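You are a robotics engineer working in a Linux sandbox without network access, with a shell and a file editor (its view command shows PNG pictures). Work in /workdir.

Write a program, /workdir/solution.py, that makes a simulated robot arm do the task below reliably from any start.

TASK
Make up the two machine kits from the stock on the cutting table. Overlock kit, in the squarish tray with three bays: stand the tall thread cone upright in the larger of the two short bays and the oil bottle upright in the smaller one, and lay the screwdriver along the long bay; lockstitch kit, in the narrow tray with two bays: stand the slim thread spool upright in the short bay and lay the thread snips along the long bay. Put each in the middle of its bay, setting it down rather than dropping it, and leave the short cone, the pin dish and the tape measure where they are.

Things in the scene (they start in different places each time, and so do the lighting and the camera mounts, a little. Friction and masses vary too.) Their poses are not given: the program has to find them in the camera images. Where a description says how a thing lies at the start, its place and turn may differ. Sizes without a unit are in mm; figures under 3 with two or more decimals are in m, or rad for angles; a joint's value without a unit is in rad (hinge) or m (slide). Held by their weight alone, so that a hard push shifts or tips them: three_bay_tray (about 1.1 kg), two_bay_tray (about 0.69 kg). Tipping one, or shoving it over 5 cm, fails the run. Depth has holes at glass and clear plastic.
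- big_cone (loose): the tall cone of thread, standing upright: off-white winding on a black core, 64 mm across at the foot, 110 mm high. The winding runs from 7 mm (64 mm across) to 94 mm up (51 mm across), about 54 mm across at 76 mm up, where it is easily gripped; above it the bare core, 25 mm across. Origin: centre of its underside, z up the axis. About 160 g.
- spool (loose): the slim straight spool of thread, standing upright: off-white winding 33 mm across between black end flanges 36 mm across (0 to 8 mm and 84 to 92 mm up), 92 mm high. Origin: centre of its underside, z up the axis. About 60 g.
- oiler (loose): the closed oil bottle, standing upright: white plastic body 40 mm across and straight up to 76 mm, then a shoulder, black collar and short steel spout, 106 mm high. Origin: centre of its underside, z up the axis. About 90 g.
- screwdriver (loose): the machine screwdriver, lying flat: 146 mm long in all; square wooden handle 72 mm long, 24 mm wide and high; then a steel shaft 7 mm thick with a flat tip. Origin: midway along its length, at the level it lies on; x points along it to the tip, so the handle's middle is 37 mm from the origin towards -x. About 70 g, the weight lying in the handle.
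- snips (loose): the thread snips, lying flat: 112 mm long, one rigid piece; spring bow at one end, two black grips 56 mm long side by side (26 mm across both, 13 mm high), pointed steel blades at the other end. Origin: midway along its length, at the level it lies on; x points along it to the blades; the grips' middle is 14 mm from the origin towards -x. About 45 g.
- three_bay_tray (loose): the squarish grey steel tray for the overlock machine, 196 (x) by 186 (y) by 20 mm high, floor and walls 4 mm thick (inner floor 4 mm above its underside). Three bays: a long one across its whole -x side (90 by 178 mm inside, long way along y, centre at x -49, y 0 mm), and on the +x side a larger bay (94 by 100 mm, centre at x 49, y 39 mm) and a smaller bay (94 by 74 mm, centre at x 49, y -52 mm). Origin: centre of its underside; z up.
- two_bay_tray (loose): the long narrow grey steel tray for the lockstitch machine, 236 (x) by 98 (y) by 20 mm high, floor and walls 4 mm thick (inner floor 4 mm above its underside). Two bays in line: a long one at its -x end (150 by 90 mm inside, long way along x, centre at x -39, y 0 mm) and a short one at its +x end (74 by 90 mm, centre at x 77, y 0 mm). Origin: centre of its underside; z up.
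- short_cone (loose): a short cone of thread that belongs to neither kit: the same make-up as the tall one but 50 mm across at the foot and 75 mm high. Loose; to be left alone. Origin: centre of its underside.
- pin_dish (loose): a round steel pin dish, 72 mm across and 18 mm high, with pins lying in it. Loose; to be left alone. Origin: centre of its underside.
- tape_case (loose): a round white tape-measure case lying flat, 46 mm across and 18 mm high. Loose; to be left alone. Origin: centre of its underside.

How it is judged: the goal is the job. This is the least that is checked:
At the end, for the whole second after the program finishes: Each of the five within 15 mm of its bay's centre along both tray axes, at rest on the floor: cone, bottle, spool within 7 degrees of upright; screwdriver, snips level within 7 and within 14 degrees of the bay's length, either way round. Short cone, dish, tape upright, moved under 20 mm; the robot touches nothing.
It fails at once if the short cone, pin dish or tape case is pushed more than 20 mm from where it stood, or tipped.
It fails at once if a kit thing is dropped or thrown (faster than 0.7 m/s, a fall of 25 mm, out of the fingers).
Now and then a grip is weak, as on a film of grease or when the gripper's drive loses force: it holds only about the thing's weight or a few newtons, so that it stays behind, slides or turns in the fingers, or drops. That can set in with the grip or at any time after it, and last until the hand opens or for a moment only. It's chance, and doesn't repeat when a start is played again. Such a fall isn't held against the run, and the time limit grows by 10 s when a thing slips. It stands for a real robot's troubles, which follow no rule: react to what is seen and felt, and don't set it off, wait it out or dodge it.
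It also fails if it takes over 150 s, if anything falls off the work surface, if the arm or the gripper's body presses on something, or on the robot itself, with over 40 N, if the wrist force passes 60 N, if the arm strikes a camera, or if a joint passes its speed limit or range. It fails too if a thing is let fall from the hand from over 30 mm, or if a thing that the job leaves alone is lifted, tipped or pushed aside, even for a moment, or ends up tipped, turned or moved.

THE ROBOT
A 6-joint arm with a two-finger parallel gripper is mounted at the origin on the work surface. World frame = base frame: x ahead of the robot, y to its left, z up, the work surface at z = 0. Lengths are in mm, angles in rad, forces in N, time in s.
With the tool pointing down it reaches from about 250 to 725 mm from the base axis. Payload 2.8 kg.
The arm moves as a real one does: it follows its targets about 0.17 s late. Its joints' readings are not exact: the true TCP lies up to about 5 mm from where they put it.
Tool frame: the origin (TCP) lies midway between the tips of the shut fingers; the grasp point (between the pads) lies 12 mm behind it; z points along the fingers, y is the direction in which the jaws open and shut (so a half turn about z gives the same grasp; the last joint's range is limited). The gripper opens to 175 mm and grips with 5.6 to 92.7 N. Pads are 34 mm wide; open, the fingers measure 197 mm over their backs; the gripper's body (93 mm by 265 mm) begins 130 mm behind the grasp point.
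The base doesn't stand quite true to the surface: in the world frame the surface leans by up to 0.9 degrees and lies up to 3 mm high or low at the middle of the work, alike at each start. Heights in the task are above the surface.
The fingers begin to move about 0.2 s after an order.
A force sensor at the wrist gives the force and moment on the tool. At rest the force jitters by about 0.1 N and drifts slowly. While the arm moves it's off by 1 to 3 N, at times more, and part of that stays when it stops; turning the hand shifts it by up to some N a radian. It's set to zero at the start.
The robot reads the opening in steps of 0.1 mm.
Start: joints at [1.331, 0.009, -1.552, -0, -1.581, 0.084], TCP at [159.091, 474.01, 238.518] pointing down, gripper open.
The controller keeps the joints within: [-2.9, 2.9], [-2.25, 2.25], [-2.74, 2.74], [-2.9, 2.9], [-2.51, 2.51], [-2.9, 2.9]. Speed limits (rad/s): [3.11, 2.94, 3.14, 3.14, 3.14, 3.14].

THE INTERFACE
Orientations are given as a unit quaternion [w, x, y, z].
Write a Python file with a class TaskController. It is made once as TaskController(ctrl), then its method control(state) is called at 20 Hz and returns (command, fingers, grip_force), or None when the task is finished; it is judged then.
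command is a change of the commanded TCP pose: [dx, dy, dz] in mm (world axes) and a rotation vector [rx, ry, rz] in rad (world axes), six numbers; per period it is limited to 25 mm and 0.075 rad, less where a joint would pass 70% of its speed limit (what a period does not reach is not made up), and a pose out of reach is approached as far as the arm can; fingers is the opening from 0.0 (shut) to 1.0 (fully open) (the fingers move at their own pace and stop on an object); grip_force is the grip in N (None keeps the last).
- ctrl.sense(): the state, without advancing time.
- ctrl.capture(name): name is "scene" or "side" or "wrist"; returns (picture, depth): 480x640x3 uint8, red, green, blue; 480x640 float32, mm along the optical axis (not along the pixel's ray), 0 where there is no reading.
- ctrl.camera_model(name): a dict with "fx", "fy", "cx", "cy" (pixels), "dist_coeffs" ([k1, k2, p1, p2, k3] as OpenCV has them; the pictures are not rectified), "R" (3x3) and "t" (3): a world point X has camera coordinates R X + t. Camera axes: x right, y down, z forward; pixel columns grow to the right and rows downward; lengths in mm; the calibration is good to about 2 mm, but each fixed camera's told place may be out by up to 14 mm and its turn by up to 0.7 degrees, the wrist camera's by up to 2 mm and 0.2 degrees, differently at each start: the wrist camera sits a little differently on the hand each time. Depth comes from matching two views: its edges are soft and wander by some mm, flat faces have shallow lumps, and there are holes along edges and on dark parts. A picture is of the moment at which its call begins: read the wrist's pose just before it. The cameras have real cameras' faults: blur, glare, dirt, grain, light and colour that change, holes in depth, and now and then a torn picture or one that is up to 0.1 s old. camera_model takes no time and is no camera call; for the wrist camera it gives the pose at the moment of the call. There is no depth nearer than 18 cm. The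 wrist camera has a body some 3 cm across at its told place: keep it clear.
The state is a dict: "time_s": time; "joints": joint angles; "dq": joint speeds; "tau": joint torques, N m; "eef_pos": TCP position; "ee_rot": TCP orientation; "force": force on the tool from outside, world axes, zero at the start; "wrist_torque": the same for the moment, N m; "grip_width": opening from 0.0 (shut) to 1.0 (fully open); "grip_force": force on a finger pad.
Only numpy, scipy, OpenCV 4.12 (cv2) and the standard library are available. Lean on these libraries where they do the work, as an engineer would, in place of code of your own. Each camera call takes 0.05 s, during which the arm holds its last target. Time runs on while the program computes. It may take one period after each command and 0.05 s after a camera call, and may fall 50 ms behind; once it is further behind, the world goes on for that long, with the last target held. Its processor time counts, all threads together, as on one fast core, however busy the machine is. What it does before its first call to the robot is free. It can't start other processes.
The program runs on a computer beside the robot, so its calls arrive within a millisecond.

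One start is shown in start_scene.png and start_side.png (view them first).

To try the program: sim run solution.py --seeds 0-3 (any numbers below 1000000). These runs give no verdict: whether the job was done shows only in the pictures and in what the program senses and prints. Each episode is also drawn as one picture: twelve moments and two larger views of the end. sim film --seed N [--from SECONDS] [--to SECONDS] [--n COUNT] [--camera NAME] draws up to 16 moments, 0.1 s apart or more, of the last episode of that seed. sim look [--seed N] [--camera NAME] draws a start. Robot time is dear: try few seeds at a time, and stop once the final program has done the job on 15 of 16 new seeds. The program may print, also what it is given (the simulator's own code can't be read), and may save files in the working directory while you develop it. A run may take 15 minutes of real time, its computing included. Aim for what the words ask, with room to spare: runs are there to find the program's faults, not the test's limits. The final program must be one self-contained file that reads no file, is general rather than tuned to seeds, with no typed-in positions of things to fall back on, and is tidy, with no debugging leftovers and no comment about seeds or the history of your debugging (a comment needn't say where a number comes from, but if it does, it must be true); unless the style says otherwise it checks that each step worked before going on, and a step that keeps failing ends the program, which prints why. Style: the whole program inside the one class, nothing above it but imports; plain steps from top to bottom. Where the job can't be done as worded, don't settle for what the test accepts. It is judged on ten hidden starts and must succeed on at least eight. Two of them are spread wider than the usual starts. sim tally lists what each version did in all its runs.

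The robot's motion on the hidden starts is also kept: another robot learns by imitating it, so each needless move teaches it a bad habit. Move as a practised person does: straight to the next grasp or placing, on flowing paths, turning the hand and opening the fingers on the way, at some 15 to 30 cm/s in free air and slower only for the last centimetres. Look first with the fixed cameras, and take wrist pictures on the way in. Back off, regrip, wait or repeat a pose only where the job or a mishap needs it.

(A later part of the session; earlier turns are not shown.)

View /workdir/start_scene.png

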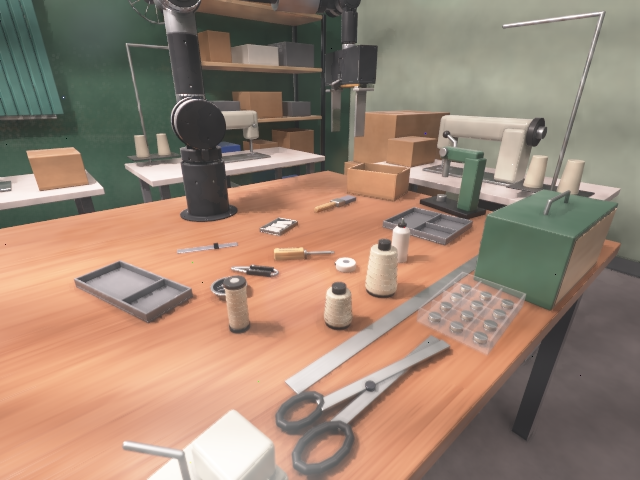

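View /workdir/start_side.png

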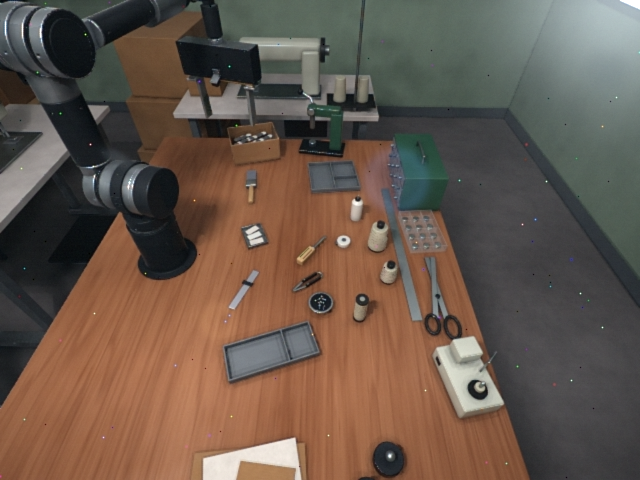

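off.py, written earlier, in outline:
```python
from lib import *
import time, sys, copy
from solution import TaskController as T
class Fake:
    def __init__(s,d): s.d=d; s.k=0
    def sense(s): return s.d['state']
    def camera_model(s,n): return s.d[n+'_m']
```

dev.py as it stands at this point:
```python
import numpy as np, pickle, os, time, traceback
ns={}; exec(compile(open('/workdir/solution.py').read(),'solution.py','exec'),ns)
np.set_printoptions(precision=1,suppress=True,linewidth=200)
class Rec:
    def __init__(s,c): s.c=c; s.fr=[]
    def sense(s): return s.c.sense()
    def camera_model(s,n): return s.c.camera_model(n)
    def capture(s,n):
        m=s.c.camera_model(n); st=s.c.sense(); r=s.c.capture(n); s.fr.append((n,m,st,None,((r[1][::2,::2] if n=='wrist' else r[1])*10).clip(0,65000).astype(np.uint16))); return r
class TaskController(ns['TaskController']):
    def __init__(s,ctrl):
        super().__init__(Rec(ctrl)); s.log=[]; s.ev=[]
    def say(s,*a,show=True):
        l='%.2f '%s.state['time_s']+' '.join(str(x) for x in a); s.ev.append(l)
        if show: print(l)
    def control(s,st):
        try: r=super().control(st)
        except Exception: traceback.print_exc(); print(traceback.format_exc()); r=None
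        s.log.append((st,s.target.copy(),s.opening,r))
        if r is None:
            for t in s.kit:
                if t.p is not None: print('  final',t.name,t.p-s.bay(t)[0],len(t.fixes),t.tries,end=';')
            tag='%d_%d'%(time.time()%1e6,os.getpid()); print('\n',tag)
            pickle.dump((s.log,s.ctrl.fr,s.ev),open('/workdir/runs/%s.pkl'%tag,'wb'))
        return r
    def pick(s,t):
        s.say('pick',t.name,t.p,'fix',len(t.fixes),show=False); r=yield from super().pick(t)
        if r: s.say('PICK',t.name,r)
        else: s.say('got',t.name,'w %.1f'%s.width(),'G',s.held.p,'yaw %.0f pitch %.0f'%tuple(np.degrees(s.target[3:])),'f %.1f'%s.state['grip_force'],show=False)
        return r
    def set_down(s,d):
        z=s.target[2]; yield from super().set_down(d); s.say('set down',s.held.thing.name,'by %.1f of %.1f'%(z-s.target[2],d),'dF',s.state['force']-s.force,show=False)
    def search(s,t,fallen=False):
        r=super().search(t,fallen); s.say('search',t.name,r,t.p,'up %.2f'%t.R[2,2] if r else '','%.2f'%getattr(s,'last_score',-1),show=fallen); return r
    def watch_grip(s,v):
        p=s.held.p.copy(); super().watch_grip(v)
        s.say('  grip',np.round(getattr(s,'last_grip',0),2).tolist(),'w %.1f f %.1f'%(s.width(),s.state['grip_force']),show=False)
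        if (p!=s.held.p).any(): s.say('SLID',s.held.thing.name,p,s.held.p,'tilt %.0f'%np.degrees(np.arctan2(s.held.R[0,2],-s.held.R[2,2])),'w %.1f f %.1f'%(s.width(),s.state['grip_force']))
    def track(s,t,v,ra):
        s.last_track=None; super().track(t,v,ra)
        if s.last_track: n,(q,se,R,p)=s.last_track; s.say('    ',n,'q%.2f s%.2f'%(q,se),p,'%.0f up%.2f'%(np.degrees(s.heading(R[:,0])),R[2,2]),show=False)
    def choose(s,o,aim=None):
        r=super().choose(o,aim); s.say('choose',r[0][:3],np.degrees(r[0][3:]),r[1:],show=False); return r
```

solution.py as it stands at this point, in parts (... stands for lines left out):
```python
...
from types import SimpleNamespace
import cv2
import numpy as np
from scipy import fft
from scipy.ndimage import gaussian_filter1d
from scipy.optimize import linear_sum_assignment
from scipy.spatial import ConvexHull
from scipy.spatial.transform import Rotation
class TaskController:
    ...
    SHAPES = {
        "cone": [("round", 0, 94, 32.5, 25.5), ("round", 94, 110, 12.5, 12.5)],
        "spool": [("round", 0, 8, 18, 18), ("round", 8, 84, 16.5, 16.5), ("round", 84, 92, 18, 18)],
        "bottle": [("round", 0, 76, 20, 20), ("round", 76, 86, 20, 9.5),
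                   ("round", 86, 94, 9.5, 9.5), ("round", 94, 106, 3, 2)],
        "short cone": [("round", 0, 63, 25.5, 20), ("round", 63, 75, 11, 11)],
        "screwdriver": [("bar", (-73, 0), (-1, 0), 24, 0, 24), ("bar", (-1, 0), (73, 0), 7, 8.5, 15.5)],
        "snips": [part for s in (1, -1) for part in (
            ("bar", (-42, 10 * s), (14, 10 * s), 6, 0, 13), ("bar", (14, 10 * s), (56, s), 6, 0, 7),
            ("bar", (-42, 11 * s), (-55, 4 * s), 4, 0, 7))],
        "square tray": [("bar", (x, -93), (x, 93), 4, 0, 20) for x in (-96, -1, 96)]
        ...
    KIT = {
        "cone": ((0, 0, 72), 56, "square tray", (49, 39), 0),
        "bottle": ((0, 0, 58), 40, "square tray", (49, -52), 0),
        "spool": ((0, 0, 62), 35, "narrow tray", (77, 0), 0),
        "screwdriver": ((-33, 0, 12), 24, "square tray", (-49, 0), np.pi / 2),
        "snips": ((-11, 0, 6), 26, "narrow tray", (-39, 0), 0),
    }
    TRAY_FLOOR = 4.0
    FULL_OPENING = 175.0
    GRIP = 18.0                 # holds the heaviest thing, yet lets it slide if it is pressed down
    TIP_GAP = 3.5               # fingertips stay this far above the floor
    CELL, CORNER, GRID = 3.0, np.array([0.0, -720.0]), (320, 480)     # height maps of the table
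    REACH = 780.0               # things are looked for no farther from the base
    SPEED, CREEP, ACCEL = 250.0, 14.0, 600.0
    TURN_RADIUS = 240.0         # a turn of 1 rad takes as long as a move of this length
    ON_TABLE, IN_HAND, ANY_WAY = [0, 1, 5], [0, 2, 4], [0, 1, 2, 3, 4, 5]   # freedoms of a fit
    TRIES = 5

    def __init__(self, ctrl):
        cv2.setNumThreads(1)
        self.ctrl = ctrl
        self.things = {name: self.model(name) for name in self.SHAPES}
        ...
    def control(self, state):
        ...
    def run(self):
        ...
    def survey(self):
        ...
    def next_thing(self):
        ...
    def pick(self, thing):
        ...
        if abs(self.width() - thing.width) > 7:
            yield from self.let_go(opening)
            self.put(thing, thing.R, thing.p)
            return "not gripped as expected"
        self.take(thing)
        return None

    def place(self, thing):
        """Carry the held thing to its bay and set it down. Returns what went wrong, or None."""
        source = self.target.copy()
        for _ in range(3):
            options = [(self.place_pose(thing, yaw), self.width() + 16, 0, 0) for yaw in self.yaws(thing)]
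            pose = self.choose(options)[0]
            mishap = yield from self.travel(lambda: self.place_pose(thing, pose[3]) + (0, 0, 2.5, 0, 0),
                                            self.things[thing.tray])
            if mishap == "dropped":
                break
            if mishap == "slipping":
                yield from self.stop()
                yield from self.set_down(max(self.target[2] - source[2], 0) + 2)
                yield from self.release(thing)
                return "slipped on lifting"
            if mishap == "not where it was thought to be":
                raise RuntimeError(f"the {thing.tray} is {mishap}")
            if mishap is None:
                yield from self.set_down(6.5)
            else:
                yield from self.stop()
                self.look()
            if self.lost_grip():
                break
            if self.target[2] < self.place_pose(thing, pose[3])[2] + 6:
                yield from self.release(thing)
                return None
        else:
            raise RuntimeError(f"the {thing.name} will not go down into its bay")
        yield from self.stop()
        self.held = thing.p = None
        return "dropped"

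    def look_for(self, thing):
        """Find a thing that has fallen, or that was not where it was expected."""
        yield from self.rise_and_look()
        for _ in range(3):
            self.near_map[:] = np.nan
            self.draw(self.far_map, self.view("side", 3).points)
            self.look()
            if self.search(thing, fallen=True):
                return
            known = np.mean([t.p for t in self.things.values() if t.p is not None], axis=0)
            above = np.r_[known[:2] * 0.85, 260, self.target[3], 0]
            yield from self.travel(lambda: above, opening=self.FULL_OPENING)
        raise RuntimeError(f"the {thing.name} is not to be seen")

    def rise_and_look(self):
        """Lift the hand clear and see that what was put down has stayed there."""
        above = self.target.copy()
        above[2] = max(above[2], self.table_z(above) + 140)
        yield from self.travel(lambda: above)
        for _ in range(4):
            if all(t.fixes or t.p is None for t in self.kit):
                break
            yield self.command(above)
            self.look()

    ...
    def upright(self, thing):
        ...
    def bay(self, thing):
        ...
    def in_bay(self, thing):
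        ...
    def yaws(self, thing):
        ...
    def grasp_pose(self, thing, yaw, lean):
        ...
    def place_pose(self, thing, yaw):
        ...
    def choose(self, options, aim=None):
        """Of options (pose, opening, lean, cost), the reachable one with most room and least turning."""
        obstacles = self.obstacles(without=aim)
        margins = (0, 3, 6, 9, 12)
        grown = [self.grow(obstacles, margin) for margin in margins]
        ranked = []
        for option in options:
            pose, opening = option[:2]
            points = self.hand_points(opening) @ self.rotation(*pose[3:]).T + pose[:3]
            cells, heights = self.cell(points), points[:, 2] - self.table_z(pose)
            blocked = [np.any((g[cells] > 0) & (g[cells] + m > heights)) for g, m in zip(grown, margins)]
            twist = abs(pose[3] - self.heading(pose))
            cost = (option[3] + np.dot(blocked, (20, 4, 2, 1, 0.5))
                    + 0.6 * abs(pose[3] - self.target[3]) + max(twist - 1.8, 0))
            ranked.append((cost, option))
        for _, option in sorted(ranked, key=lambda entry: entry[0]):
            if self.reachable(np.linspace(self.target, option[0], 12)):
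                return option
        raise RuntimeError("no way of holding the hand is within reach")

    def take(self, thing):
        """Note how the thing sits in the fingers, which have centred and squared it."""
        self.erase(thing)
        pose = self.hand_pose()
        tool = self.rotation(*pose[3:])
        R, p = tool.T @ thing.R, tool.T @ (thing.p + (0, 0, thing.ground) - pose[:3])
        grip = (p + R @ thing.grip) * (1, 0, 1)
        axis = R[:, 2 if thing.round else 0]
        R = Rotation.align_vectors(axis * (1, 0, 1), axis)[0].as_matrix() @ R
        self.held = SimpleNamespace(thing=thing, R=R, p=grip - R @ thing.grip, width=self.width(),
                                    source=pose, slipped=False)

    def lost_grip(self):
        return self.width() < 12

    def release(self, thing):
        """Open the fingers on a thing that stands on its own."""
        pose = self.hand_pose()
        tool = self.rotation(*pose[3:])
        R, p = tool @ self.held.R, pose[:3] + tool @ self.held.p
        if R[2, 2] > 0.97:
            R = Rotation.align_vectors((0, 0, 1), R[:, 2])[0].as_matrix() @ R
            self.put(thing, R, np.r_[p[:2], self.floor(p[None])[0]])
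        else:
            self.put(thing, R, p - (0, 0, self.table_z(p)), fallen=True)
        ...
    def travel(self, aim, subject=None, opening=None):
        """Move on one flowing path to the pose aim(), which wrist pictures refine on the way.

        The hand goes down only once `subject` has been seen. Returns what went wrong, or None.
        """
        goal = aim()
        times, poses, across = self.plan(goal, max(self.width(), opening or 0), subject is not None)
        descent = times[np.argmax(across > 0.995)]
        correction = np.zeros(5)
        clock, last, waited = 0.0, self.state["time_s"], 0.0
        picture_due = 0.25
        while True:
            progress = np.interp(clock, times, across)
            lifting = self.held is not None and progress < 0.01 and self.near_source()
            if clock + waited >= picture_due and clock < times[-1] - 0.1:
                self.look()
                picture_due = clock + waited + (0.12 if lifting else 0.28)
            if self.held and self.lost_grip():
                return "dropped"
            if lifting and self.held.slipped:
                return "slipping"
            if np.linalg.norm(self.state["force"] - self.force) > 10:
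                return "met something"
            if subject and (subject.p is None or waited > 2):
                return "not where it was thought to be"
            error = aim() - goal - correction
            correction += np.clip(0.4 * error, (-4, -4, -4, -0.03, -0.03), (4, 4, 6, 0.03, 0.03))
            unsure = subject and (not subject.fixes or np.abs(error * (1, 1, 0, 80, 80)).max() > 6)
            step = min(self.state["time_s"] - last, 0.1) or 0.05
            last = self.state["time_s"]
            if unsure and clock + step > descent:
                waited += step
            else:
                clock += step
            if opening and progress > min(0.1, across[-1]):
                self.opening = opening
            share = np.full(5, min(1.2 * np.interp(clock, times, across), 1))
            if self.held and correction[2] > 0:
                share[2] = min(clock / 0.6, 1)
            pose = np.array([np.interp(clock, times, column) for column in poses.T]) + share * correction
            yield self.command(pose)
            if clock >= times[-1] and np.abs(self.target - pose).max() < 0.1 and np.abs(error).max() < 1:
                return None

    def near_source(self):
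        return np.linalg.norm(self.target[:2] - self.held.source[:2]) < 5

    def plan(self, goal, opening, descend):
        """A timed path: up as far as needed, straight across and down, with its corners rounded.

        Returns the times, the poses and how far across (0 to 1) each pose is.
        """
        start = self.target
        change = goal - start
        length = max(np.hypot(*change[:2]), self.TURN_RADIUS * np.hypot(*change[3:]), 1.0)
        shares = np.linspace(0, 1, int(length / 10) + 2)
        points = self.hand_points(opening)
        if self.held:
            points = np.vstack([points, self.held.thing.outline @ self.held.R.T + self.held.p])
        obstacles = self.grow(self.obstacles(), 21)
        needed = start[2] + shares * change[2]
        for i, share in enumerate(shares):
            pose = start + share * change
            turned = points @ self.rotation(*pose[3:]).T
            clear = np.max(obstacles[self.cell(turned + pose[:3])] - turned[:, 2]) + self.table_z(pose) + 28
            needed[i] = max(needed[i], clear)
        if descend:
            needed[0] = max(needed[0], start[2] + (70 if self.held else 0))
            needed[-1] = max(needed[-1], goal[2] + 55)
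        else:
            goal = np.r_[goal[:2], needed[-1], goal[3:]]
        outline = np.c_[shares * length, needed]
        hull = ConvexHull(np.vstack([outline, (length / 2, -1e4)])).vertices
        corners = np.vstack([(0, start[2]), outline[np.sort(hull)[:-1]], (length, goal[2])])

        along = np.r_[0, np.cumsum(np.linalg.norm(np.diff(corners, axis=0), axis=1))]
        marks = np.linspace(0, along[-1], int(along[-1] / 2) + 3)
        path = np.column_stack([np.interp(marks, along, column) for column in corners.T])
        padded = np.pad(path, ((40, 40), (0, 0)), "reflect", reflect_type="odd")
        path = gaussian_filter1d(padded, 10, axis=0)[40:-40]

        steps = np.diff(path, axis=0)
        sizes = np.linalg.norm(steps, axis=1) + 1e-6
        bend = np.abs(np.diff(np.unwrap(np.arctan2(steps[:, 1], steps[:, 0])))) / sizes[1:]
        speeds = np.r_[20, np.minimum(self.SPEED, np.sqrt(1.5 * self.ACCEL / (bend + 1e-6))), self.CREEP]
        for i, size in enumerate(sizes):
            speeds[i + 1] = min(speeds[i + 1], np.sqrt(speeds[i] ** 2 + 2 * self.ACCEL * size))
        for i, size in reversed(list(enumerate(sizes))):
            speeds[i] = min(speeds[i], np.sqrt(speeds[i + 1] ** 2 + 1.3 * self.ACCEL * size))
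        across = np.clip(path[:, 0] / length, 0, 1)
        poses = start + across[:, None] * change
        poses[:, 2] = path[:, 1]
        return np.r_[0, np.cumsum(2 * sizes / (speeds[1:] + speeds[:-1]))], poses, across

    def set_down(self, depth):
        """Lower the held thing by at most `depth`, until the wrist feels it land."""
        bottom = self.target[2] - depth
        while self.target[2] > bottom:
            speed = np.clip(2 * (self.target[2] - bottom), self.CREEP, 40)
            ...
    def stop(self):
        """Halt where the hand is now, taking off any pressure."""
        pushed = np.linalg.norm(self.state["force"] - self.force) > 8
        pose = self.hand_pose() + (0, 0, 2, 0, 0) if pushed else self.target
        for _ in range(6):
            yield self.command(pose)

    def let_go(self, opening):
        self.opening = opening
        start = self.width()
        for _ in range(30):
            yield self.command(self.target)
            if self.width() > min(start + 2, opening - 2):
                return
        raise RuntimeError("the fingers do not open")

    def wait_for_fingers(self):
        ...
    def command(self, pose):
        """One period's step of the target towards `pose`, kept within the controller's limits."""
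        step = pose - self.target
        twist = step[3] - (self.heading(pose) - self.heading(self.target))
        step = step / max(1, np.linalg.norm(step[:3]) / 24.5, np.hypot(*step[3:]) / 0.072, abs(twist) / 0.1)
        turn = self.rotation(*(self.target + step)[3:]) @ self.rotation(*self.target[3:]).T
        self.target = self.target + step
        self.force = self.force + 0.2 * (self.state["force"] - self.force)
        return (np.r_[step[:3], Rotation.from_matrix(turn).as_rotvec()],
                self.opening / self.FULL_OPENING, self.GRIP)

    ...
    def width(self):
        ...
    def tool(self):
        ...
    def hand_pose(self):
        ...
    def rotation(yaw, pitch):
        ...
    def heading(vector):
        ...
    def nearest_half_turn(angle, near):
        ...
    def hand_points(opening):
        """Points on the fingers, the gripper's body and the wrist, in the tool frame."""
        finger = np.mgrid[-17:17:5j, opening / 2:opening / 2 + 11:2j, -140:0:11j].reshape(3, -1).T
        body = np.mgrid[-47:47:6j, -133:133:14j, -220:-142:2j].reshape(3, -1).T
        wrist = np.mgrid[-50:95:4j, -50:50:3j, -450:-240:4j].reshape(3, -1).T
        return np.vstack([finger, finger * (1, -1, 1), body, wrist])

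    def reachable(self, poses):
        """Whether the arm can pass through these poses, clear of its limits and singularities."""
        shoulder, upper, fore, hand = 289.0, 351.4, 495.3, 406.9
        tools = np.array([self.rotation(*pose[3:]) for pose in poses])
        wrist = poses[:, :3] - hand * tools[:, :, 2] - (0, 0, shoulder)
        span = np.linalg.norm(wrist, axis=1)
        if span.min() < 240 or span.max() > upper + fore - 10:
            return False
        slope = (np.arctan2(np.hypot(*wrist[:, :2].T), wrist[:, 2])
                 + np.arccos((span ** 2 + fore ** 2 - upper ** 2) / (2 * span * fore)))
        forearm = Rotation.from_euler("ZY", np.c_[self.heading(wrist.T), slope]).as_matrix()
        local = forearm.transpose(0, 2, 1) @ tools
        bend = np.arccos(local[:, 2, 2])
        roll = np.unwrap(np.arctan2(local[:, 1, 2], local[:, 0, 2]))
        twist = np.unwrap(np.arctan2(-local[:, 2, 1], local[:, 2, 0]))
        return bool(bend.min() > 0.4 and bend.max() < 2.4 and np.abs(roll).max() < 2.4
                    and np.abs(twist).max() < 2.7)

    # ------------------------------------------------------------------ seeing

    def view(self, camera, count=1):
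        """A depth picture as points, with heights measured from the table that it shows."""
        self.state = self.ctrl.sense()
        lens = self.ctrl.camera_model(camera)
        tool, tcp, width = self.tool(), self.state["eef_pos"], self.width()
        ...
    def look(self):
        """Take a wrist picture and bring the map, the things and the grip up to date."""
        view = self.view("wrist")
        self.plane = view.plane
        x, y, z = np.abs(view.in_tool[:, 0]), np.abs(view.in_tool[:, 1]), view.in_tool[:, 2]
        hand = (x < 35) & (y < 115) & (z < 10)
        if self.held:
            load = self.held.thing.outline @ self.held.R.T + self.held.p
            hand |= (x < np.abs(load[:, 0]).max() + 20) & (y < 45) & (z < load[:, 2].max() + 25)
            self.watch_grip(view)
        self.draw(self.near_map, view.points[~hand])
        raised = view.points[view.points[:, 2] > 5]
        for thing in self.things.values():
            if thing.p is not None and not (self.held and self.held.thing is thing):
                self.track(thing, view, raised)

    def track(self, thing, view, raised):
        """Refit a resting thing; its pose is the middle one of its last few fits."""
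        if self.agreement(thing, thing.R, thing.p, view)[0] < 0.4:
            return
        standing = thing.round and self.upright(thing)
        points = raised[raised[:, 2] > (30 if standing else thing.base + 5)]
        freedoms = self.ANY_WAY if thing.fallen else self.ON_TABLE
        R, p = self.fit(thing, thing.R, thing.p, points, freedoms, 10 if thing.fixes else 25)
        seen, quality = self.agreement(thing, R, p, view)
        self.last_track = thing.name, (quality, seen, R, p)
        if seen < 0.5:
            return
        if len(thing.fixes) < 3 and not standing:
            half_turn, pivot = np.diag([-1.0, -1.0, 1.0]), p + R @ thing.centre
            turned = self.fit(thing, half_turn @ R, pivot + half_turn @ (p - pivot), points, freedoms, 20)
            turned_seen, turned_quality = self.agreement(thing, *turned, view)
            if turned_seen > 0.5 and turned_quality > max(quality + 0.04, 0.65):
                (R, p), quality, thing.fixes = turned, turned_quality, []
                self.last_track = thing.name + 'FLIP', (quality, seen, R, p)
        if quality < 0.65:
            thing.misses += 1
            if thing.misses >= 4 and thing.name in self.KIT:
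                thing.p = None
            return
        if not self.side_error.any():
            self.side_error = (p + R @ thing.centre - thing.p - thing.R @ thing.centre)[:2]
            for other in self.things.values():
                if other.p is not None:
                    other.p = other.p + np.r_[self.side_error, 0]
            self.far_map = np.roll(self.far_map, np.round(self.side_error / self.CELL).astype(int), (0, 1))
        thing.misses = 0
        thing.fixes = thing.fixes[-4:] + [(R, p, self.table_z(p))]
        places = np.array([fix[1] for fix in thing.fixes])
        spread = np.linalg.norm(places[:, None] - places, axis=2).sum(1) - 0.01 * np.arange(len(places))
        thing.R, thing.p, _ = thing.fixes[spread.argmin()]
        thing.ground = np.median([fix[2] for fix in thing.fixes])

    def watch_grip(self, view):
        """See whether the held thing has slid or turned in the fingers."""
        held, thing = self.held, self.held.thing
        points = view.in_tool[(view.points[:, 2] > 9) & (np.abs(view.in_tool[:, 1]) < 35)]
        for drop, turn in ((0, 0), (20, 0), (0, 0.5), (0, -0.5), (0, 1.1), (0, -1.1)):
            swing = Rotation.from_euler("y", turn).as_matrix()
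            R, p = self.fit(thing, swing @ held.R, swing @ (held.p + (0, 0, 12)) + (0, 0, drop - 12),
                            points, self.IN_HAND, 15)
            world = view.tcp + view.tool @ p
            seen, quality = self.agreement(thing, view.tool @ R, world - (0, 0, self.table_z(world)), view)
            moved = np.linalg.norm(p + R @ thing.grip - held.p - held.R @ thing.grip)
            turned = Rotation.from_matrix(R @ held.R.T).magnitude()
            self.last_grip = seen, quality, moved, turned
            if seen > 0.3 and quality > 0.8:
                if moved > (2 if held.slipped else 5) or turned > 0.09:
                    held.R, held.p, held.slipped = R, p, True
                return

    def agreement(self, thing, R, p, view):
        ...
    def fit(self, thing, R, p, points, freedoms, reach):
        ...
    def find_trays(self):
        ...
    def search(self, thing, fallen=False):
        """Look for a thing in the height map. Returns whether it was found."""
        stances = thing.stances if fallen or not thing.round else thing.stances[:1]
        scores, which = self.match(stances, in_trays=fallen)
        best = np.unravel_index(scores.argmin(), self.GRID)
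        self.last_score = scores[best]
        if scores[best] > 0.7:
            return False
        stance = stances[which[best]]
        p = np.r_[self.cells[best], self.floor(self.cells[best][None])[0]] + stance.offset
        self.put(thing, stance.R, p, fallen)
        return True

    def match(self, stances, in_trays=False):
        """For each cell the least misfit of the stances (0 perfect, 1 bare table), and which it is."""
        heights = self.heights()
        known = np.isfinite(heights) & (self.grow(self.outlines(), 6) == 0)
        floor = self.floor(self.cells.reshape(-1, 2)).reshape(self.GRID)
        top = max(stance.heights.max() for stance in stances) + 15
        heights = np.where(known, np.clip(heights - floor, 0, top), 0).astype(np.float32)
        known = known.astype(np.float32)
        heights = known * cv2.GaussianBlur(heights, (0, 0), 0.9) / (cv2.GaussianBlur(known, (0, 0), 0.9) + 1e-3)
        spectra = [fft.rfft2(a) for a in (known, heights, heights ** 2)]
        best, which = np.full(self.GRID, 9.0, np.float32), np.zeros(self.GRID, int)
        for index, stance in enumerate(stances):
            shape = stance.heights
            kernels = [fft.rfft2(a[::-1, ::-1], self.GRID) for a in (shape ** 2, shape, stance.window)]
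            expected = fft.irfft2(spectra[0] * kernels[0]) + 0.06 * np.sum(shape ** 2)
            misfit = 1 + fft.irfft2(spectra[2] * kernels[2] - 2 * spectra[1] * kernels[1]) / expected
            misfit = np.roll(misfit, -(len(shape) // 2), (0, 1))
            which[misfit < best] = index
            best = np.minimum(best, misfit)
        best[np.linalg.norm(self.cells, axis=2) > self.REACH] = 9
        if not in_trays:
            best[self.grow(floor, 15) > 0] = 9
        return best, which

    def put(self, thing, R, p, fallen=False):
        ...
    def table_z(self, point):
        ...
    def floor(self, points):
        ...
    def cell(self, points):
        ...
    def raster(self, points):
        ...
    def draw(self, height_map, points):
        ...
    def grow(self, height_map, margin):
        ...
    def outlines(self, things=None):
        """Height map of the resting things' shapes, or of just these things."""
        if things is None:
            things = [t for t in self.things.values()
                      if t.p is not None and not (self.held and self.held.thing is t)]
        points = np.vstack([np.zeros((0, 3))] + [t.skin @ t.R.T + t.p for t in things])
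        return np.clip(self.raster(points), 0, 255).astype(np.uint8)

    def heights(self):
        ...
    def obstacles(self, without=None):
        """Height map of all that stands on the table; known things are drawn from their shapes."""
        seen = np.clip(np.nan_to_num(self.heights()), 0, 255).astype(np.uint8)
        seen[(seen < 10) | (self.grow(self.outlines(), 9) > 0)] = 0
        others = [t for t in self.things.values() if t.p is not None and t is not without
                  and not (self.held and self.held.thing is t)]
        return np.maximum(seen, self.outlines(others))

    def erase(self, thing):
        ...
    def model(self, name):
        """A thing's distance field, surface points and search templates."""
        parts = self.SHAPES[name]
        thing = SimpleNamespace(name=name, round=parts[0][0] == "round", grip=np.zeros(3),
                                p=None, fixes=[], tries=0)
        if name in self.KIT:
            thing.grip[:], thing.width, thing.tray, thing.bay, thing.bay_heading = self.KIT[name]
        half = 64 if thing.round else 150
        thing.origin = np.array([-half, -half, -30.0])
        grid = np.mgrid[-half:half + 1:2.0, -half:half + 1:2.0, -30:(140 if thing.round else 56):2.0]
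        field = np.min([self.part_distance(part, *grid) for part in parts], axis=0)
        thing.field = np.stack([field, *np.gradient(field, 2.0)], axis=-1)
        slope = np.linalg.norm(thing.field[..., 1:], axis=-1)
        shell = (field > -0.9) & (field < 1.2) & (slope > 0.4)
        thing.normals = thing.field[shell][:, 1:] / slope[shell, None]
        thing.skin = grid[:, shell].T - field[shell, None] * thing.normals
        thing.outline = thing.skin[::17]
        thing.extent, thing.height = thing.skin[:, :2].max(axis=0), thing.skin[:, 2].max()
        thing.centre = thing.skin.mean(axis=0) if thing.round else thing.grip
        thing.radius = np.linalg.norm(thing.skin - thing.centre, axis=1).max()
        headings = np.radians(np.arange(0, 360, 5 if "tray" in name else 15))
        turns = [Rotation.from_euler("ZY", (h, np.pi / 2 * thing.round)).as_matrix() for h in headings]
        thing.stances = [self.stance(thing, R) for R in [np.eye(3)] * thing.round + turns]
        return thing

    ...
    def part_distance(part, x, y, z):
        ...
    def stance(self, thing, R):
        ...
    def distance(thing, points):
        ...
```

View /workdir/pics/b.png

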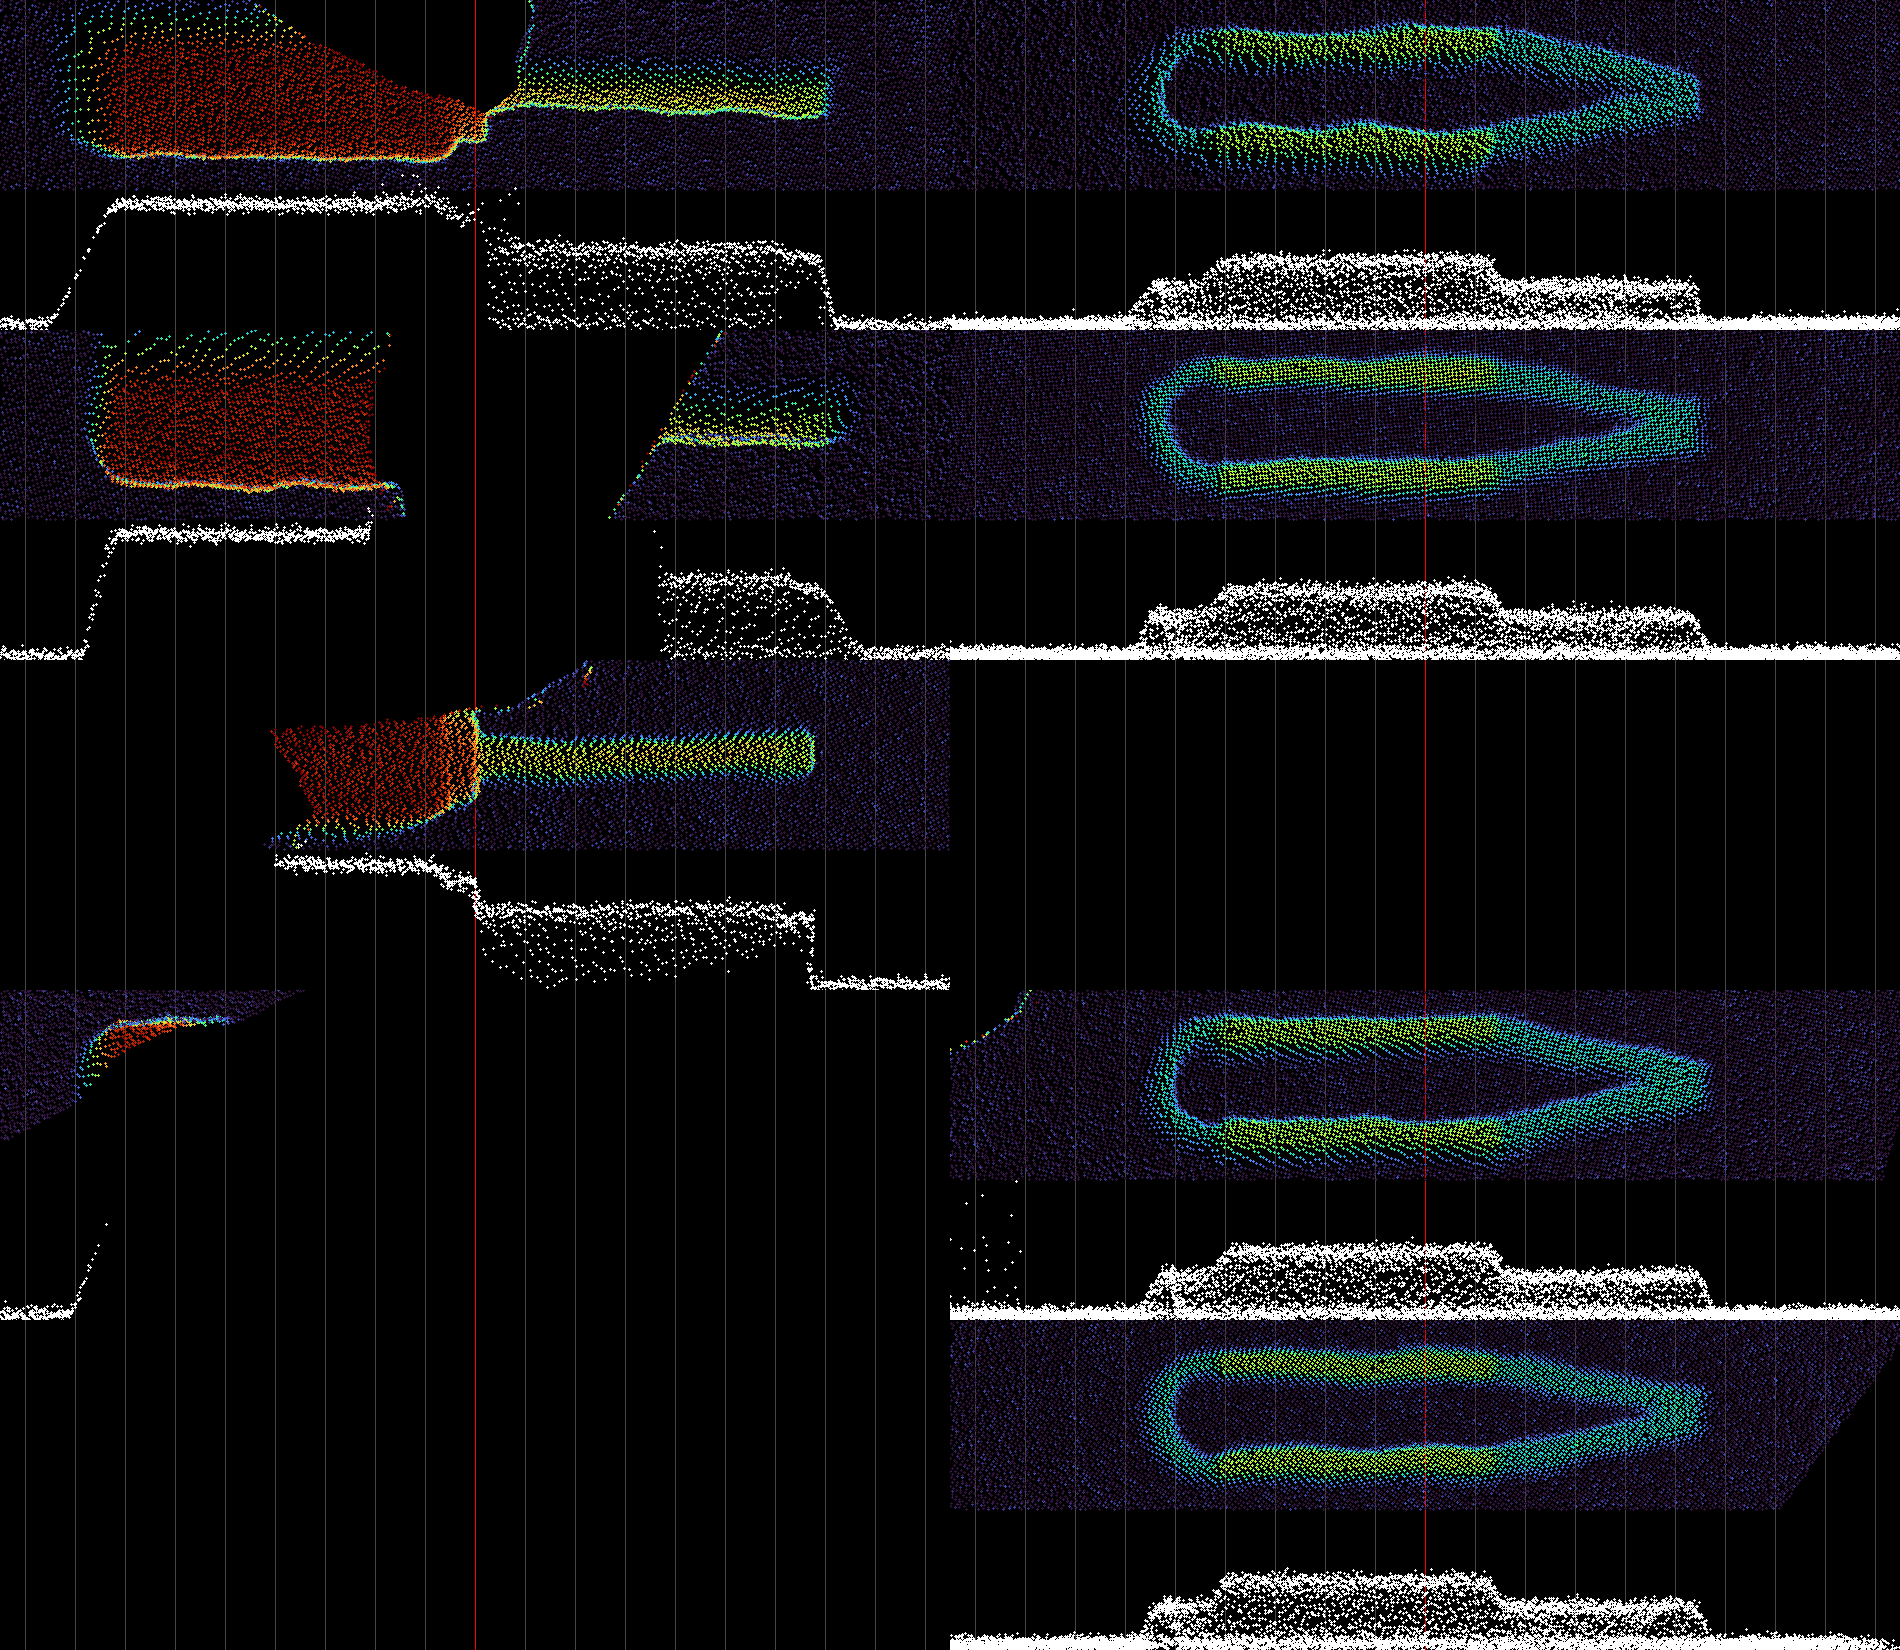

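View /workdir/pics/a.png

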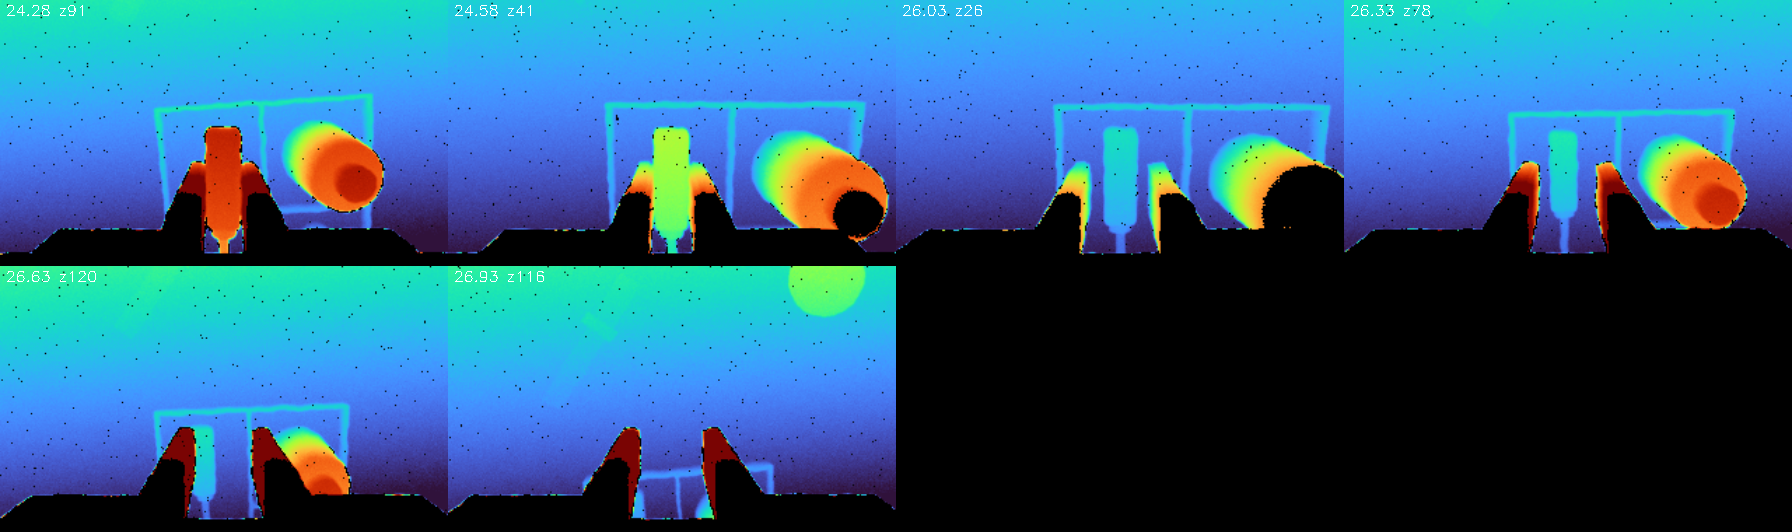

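```bash
cd /workdir; python3 - <<'E'
s=open('solution.py').read()
def sub(a,b,new):
    global s
    i=s.index(a); j=s.index(b,i); s=s[:i]+new+s[j:]
def rep(a,b):
    global s
    assert a in s,a
    s=s.replace(a,b)

sub("    def place(self, thing):","    def rise_and_look",'''    def place(self, thing):
        """Carry the held thing to its bay and set it down. Returns what went wrong, or None."""
        for _ in range(3):
            options = [(self.place_pose(thing, yaw), self.width() + 18, 0, 0) for yaw in self.yaws(thing)]
            yaw = self.choose(options)[0][3]
            mishap = yield from self.travel(lambda: self.place_pose(thing, yaw) + (0, 0, 2, 0, 0),
                                            self.things[thing.tray])
            if mishap == self.NOT_SEEN:
                raise RuntimeError(f"the {thing.tray} is {mishap}")
            if mishap == self.BUMPED:
                yield from self.stop()
                self.look()
            elif mishap != self.DROPPED:
                yield from self.set_down()
            if self.lost_grip():
                yield from self.give_up_grip(thing)
                return self.DROPPED
            if mishap == self.SLIPPED or self.hand_pose()[2] < self.place_pose(thing, yaw)[2] + 6:
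                yield from self.release(thing)
                return mishap
        raise RuntimeError(f"the {thing.name} will not go down into its bay")

    def look_for(self, thing):
        """Find a thing that has fallen, or that was not where it was expected."""
        yield from self.rise_and_look()
        for _ in range(3):
            self.near_map[:] = np.nan
            self.draw(self.far_map, self.view("side", 3).points)
            self.look()
            if self.search(thing, fallen=True):
                return
            known = np.mean([t.p for t in self.things.values() if t.p is not None], axis=0)
            above = np.r_[known[:2] * 0.85, 260, self.target[3], 0]
            yield from self.travel(lambda: above, opening=self.FULL_OPENING)
        raise RuntimeError(f"the {thing.name} is not to be seen")

''')
rep('''        above = self.target.copy()
        above[2] = max(above[2], self.table_z(above) + 140)
''','''        above = self.target * (1, 1, 1, 1, 0)
        above[2] = max(above[2], self.table_z(above) + 110)
''')
rep('''    TRIES = 5
''','''    TRIES = 6
    DROPPED, SLIPPED, BUMPED = "lost from the fingers", "slipped on lifting", "bumped into something"
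    NOT_SEEN = "not where it was thought to be"
''')
rep("ON_TABLE, IN_HAND, ANY_WAY = [0, 1, 5], [0, 2, 4], [0, 1, 2, 3, 4, 5]","ON_TABLE, ANY_WAY = [0, 1, 5], [0, 1, 2, 3, 4, 5]")
rep("250.0, 14.0, 600.0","250.0, 12.0, 600.0")

sub("        for _, option in sorted(ranked","    def take(",'''        ranked.sort(key=lambda entry: entry[0])
        for least_slack in (0.3, 0.1):
            for _, option in ranked:
                if self.slack(np.linspace(self.target, option[0], 12)[1:]) > least_slack:
                    return option
        raise RuntimeError("no way of holding the hand is within reach")

''')
rep('''        self.erase(thing)
''','''        self.erase(thing)
        thing.background = self.grow(self.obstacles(without=thing), 9)
''')
rep("p=None, fixes=[], tries=0)","p=None, fixes=[], tries=0, background=None)")
rep('''        return self.width() < 12

''','''        return self.width() < 12

    def give_up_grip(self, thing):
        """Open the empty fingers. A thing lost on lifting is first sought where it stood."""
        if self.near_source(25):
            self.put(thing, thing.R, thing.p, thing.fallen)
        else:
            thing.p = None
        self.held = None
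        yield from self.let_go(thing.width + 28)

''')

sub("        goal = aim()\n        times","    def plan(",'''        goal = aim()
        times, poses, across, descent = self.plan(goal, max(self.width(), opening or 0), subject is not None)
        correction, pose = np.zeros(5), self.target
        clock, waited, picture_due, last = 0.0, 0.0, 0.25, self.state["time_s"]
        while True:
            lifting = self.held and self.near_source(8) and clock < descent
            if clock + waited >= picture_due and clock < times[-1] - 0.1:
                self.look()
                picture_due = clock + waited + (0.12 if lifting else 0.28)
            if self.held and self.lost_grip():
                return self.DROPPED
            if lifting and (self.held.slipped or self.width() < self.held.width - 2.5):
                return self.SLIPPED
            if self.bumped():
                return self.BUMPED
            if subject and (subject.p is None or waited > 2.5):
                return self.NOT_SEEN

            error = aim() - goal - correction
            correction += np.clip(0.4 * error, (-4, -4, -4, -0.03, -0.03), (4, 4, 6, 0.03, 0.03))
            ready = not subject or (subject.fixes and np.abs(error * (1, 1, 0, 80, 80)).max() < 6
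                                    and abs(self.width() - (opening or self.width())) < 4)
            step = min(self.state["time_s"] - last, 0.1) or 0.05
            last = self.state["time_s"]
            if not ready and clock <= descent < clock + step:
                waited += step
            elif np.abs((pose - self.target) * (1, 1, 1, 200, 200)).max() < 8:
                clock += step

            progress = np.interp(clock, times, across)
            if opening and (progress > 0.1 or clock + step > descent):
                self.opening = opening
            share = np.full(5, 1.0 if clock + step > descent else min(1.2 * progress, 1))
            if self.held and correction[2] > 0:
                share[2] = min(clock / 0.6, 1)
            pose = np.array([np.interp(clock, times, column) for column in poses.T]) + share * correction
            yield self.command(pose)
            if clock >= times[-1] and np.abs(self.target - pose).max() < 0.01 and np.abs(error).max() < 1:
                return None

    def near_source(self, distance):
        return np.linalg.norm(self.state["eef_pos"][:2] - self.held.source[:2]) < distance

    def bumped(self):
        force = self.state["force"]
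        return np.linalg.norm(force - self.force) > 10 and np.linalg.norm(force) > np.linalg.norm(self.force)

''')
rep("Returns the times, the poses and how far across (0 to 1) each pose is.","Returns the times, the poses, how far across (0 to 1) each is, and when the descent begins.")
sub("        return np.r_[0, np.cumsum(2 * sizes","    def let_go",'''        times = np.r_[0, np.cumsum(2 * sizes / (speeds[1:] + speeds[:-1]))]
        return times, poses, across, times[max(np.argmax(path[:, 0] > length - 3), path[:, 1].argmax())]

    def set_down(self):
        """Lower the held thing, slowly at the last, until the wrist feels it land."""
        load = self.held.thing.skin @ self.held.R.T + self.held.p
        load = np.vstack([load, self.hand_points(self.width())]) @ self.rotation(*self.target[3:]).T
        foot = self.target[:3] + load[load[:, 2].argmin()]
        landing = self.target[2] - foot[2] + self.table_z(foot) + self.floor(foot[None])[0]
        while self.target[2] > landing - 5 and not self.lost_grip():
            speed = np.clip(6 * (self.target[2] - landing - 2), self.CREEP, 120)
            yield self.command(self.target - (0, 0, 0.05 * speed, 0, 0))
            if self.state["force"][2] - self.force[2] > (2.5 if speed == self.CREEP else 7):
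                yield self.command(np.r_[self.target[:2], self.state["eef_pos"][2] + 0.7, self.target[3:]])
                return

    def stop(self):
        """Halt where the hand is now, taking off any pressure."""
        pose = self.hand_pose() + (0, 0, 2, 0, 0) if self.bumped() else self.target
        for _ in range(6):
            yield self.command(pose)

''')
rep('''        twist = step[3] - (self.heading(pose) - self.heading(self.target))
        step = step / max(1, np.linalg.norm(step[:3]) / 24.5, np.hypot(*step[3:]) / 0.072, abs(twist) / 0.1)
''','''        joint_step = np.ptp(self.joints(np.array([self.target, pose]))[0], axis=0).max()
        step = step / max(1, np.linalg.norm(step[:3]) / 24.5, np.hypot(*step[3:]) / 0.072, joint_step / 0.095)
''')
sub("    def reachable(","    # ------------------------------------------------------------------ seeing",'''    def joints(self, poses):
        """Approximate joint angles along a run of poses, and the shoulder-to-wrist distances."""
        shoulder, upper, fore, hand = 289.0, 351.4, 495.3, 406.9
        tools = np.array([self.rotation(*pose[3:]) for pose in poses])
        wrist = poses[:, :3] - hand * tools[:, :, 2] - (0, 0, shoulder)
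        span = np.clip(np.linalg.norm(wrist, axis=1), fore - upper + 1, fore + upper - 1)
        elbow = np.arccos((span ** 2 - fore ** 2 - upper ** 2) / (2 * upper * fore))
        slope = (np.arctan2(np.hypot(*wrist[:, :2].T), wrist[:, 2])
                 + np.arccos((span ** 2 + fore ** 2 - upper ** 2) / (2 * span * fore)))
        base = self.heading(wrist.T)
        local = Rotation.from_euler("ZY", np.c_[base, slope]).as_matrix().transpose(0, 2, 1) @ tools
        roll, twist = np.arctan2(local[:, 1, 2], local[:, 0, 2]), np.arctan2(-local[:, 2, 1], local[:, 2, 0])
        return np.unwrap(np.c_[base, slope - elbow, elbow, roll, np.arccos(local[:, 2, 2]), twist], axis=0)

    def slack(self, poses):
        """The least distance (rad) from a joint limit or a singularity along these poses."""
        joints = self.joints(poses)
        to_limits = np.array([2.9, 2.25, 2.74, 2.9, 2.51, 2.9]) - np.abs(joints)
        return min(to_limits.min(), joints[:, 2].min() - 0.15, joints[:, 4].min() - 0.15)

''')
rep("self.joints(np.array([self.target, pose]))[0], axis=0)","self.joints(np.array([self.target, pose])), axis=0)")
rep("along a run of poses, and the shoulder-to-wrist distances.","along a run of poses (the small sideways offsets are left out).")

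sub("        if self.held:\n            load = self.held.thing.outline","            thing.misses += 1",'''        if self.held:
            load = self.held.thing.outline @ self.held.R.T + self.held.p
            hand |= (x < np.abs(load[:, 0]).max() + 20) & (y < 45) & (z < load[:, 2].max() + 25)
        self.draw(self.near_map, view.points[~hand])
        raised = view.points[:, 2] > 5
        loose = raised.copy()
        for tray in self.trays:
            self.track(tray, view, view.points[raised])
            loose[loose] = self.distance(tray, (view.points[loose] - tray.p) @ tray.R)[0] > 7
        if self.held:
            self.watch_grip(view, view.in_tool[loose & (view.points[:, 2] > 9) & (y < 35)])
        for thing in self.resting():
            if "tray" not in thing.name:
                self.track(thing, view, view.points[loose])

    def resting(self):
        return [t for t in self.things.values() if t.p is not None and not (self.held and self.held.thing is t)]

    def track(self, thing, view, raised):
        """Refit a resting thing; its pose is the middle one of its last few fits."""
        enough = 0.3 if "tray" in thing.name else 0.5
        if self.agreement(thing, thing.R, thing.p, view)[0] < enough:
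            return
        standing = thing.round and self.upright(thing)
        points = raised[raised[:, 2] > (30 if standing else thing.base + 5)]
        starts = [(thing.R, thing.p, 8)]
        if not thing.fixes or thing.misses:
            starts.append((thing.R, thing.p, 25))
        if len(thing.fixes) < 3 and not standing:
            half_turn, pivot = np.diag([-1.0, -1.0, 1.0]), thing.p + thing.R @ thing.centre
            starts.append((half_turn @ thing.R, pivot + half_turn @ (thing.p - pivot), 20))
        quality = -1
        for start_R, start_p, reach in starts:
            fitted = self.fit(thing, start_R, start_p, points, self.ANY_WAY if thing.fallen else self.ON_TABLE, reach)
            seen, borne_out = self.agreement(thing, *fitted, view)
            if seen > enough and borne_out > quality + 0.04:
                (R, p), quality = fitted, borne_out
            if quality < 0:
                return
        self.last_track = thing.name, (quality, seen, R, p)
        if quality < 0.65:
''')
rep('''        thing.misses = 0
        thing.fixes = thing.fixes[-4:]''','''        if not standing and np.trace(R.T @ thing.R) < 0.5:
            thing.fixes = []
        thing.misses = 0
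        thing.fixes = thing.fixes[-4:]''')
rep("def watch_grip(self, view):","def watch_grip(self, view, points):")
rep('''        points = view.in_tool[(view.points[:, 2] > 9) & (np.abs(view.in_tool[:, 1]) < 35)]
''','')
rep("points, self.IN_HAND, 15)","points, [0, 2, 4] if thing.round else [2, 4], 15)")
rep("scores, which = self.match(stances, in_trays=fallen)","scores, which = self.match(stances, thing.background, in_trays=fallen)")
rep("def match(self, stances, in_trays=False):","def match(self, stances, background=None, in_trays=False):")
rep('''        floor = self.floor(self.cells''','''        if background is not None:
            known &= (background == 0) | (heights > background + 10.0)
        floor = self.floor(self.cells''')
rep('''        if things is None:
            things = [t for t in self.things.values()
                      if t.p is not None and not (self.held and self.held.thing is t)]
''','''        things = self.resting() if things is None else things
''')
rep('''        others = [t for t in self.things.values() if t.p is not None and t is not without
                  and not (self.held and self.held.thing is t)]
        return np.maximum(seen, self.outlines(others))''','''        return np.maximum(seen, self.outlines([t for t in self.resting() if t is not without]))''')
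open('solution.py','w').write(s)
s=open('dev.py').read()
rep("def set_down(s,d):","def set_down(s):"); rep("set_down(d)","set_down()"); rep("'by %.1f of %.1f'%(z-s.target[2],d)","'by %.1f'%(z-s.target[2])")
rep("watch_grip(s,v)","watch_grip(s,v,q)"); rep("watch_grip(v)","watch_grip(v,q)")
open('dev.py','w').write(s)
E
cat > ik.py <<'E'
from off import *
log,fr=pickle.load(open(sorted(glob.glob('ex/e*.pkl'))[0],'rb')); c=T(None)
for l in log[:230:20]:
    c.state=l[0]; print(c.joints(c.hand_pose()[None])[0],l[0]['joints'])
E
python3 ik.py; sim run dev.py --seeds 0-3
```

```text
[1.25 0.01 1.55 0.   1.58 0.  ] [ 1.33  0.01 -1.55  0.   -1.58  0.08]
[ 0.84  0.02  1.6   0.    1.52 -0.02] [ 0.92  0.01 -1.61  0.   -1.52  0.06]
[ 0.51  0.23  1.43 -0.    1.48  0.01] [ 0.59  0.22 -1.44  0.   -1.48  0.08]
[ 0.29  0.19  1.5  -0.    1.45  0.01] [ 0.36  0.19 -1.51 -0.   -1.45  0.08]
[ 0.    0.26  1.46 -0.    1.43  0.  ] [ 0.07  0.25 -1.46 -0.   -1.42  0.07]
[-0.    0.1   1.63 -0.    1.41 -0.8 ] [ 0.08  0.1  -1.64 -0.   -1.4  -0.72]
[-0.   -0.02  1.76 -0.    1.4  -1.5 ] [ 0.09 -0.03 -1.77 -0.   -1.4  -1.41]
[-0.36  0.1   1.63  0.    1.41 -1.04] [-0.28  0.09 -1.64  0.   -1.4  -0.96]
[-0.58  0.31  1.39  0.    1.44 -0.58] [-0.51  0.31 -1.4   0.   -1.43 -0.51]
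[-0.75 -0.29  2.    0.2   1.06 -0.52] [-0.6  -0.31 -2.02  0.1  -1.04 -0.35]
[-0.84 -0.65  2.29  0.29  0.97 -0.53] [-0.65 -0.68 -2.29  0.13 -0.94 -0.3 ]
[-0.5   0.18  1.48 -0.18  1.64 -0.89] [-0.45  0.23 -1.44 -0.14 -1.68 -0.85]
seed 0: ran (36.63 s, 0.68 s of it while the program computed)
  peaks (forces smoothed over 0.04 s; joint_speed as a share of its limit): {'wrist_N': 14.05, 'joint_speed': 0.35}
  printed:
    Both kits are made up.
      final cone [-0.7  1.7  0. ] 5 1;  final bottle [-0.5  1.8  0. ] 5 1;  final spool [-1.  -0.7  0. ] 5 1;  final screwdriver [-0.   1.3  0. ] 2 1;  final snips [-0.2 -0.1  0. ] 4 1;
     215163_13597
seed 1: ran (33.44 s, 0.64 s of it while the program computed)
  peaks (forces smoothed over 0.04 s; joint_speed as a share of its limit): {'wrist_N': 13.48, 'joint_speed': 0.47}
  printed:
    Both kits are made up.
      final cone [-2.2  1.5  0. ] 5 1;  final bottle [-1.7 -2.   0. ] 5 1;  final spool [-1.5 -0.7 -0. ] 4 1;  final screwdriver [1.5 1.4 0. ] 4 1;  final snips [ 1.   3.6 -0. ] 2 1;
     215156_13601
seed 2: ran (34.51 s, 0.66 s of it while the program computed)
  peaks (forces smoothed over 0.04 s; joint_speed as a share of its limit): {'wrist_N': 20.56, 'joint_speed': 0.47}
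  printed:
    Both kits are made up.
      final cone [-0.2  2.5  0. ] 5 1;  final bottle [0.8 2.  0. ] 5 1;  final spool [ 1.6 -0.2  0. ] 2 1;  final screwdriver [ 1.2 -0.3  0. ] 2 1;  final snips [0.6 0.6 0. ] 3 1;
     215161_13602
seed 3: ran (32.9 s, 0.65 s of it while the program computed)
  peaks (forces smoothed over 0.04 s; joint_speed as a share of its limit): {'wrist_N': 15.33, 'joint_speed': 0.48}
  printed:
    Both kits are made up.
      final cone [-0.7  1.4 -0. ] 5 1;  final bottle [-2.5  1.8 -0. ] 5 1;  final spool [-3.1  2.9  0. ] 4 1;  final screwdriver [ 1.3 -1.2 -0. ] 2 1;  final snips [0.9 2.2 0. ] 4 1;
     215156_13604
seed 0 drawn, picture: /workdir/pics/film_25_0.png
seed 1 drawn, picture: /workdir/pics/film_25_1.png
seed 2 drawn, picture: /workdir/pics/film_25_2.png
seed 3 drawn, picture: /workdir/pics/film_25_3.png
4 run
```

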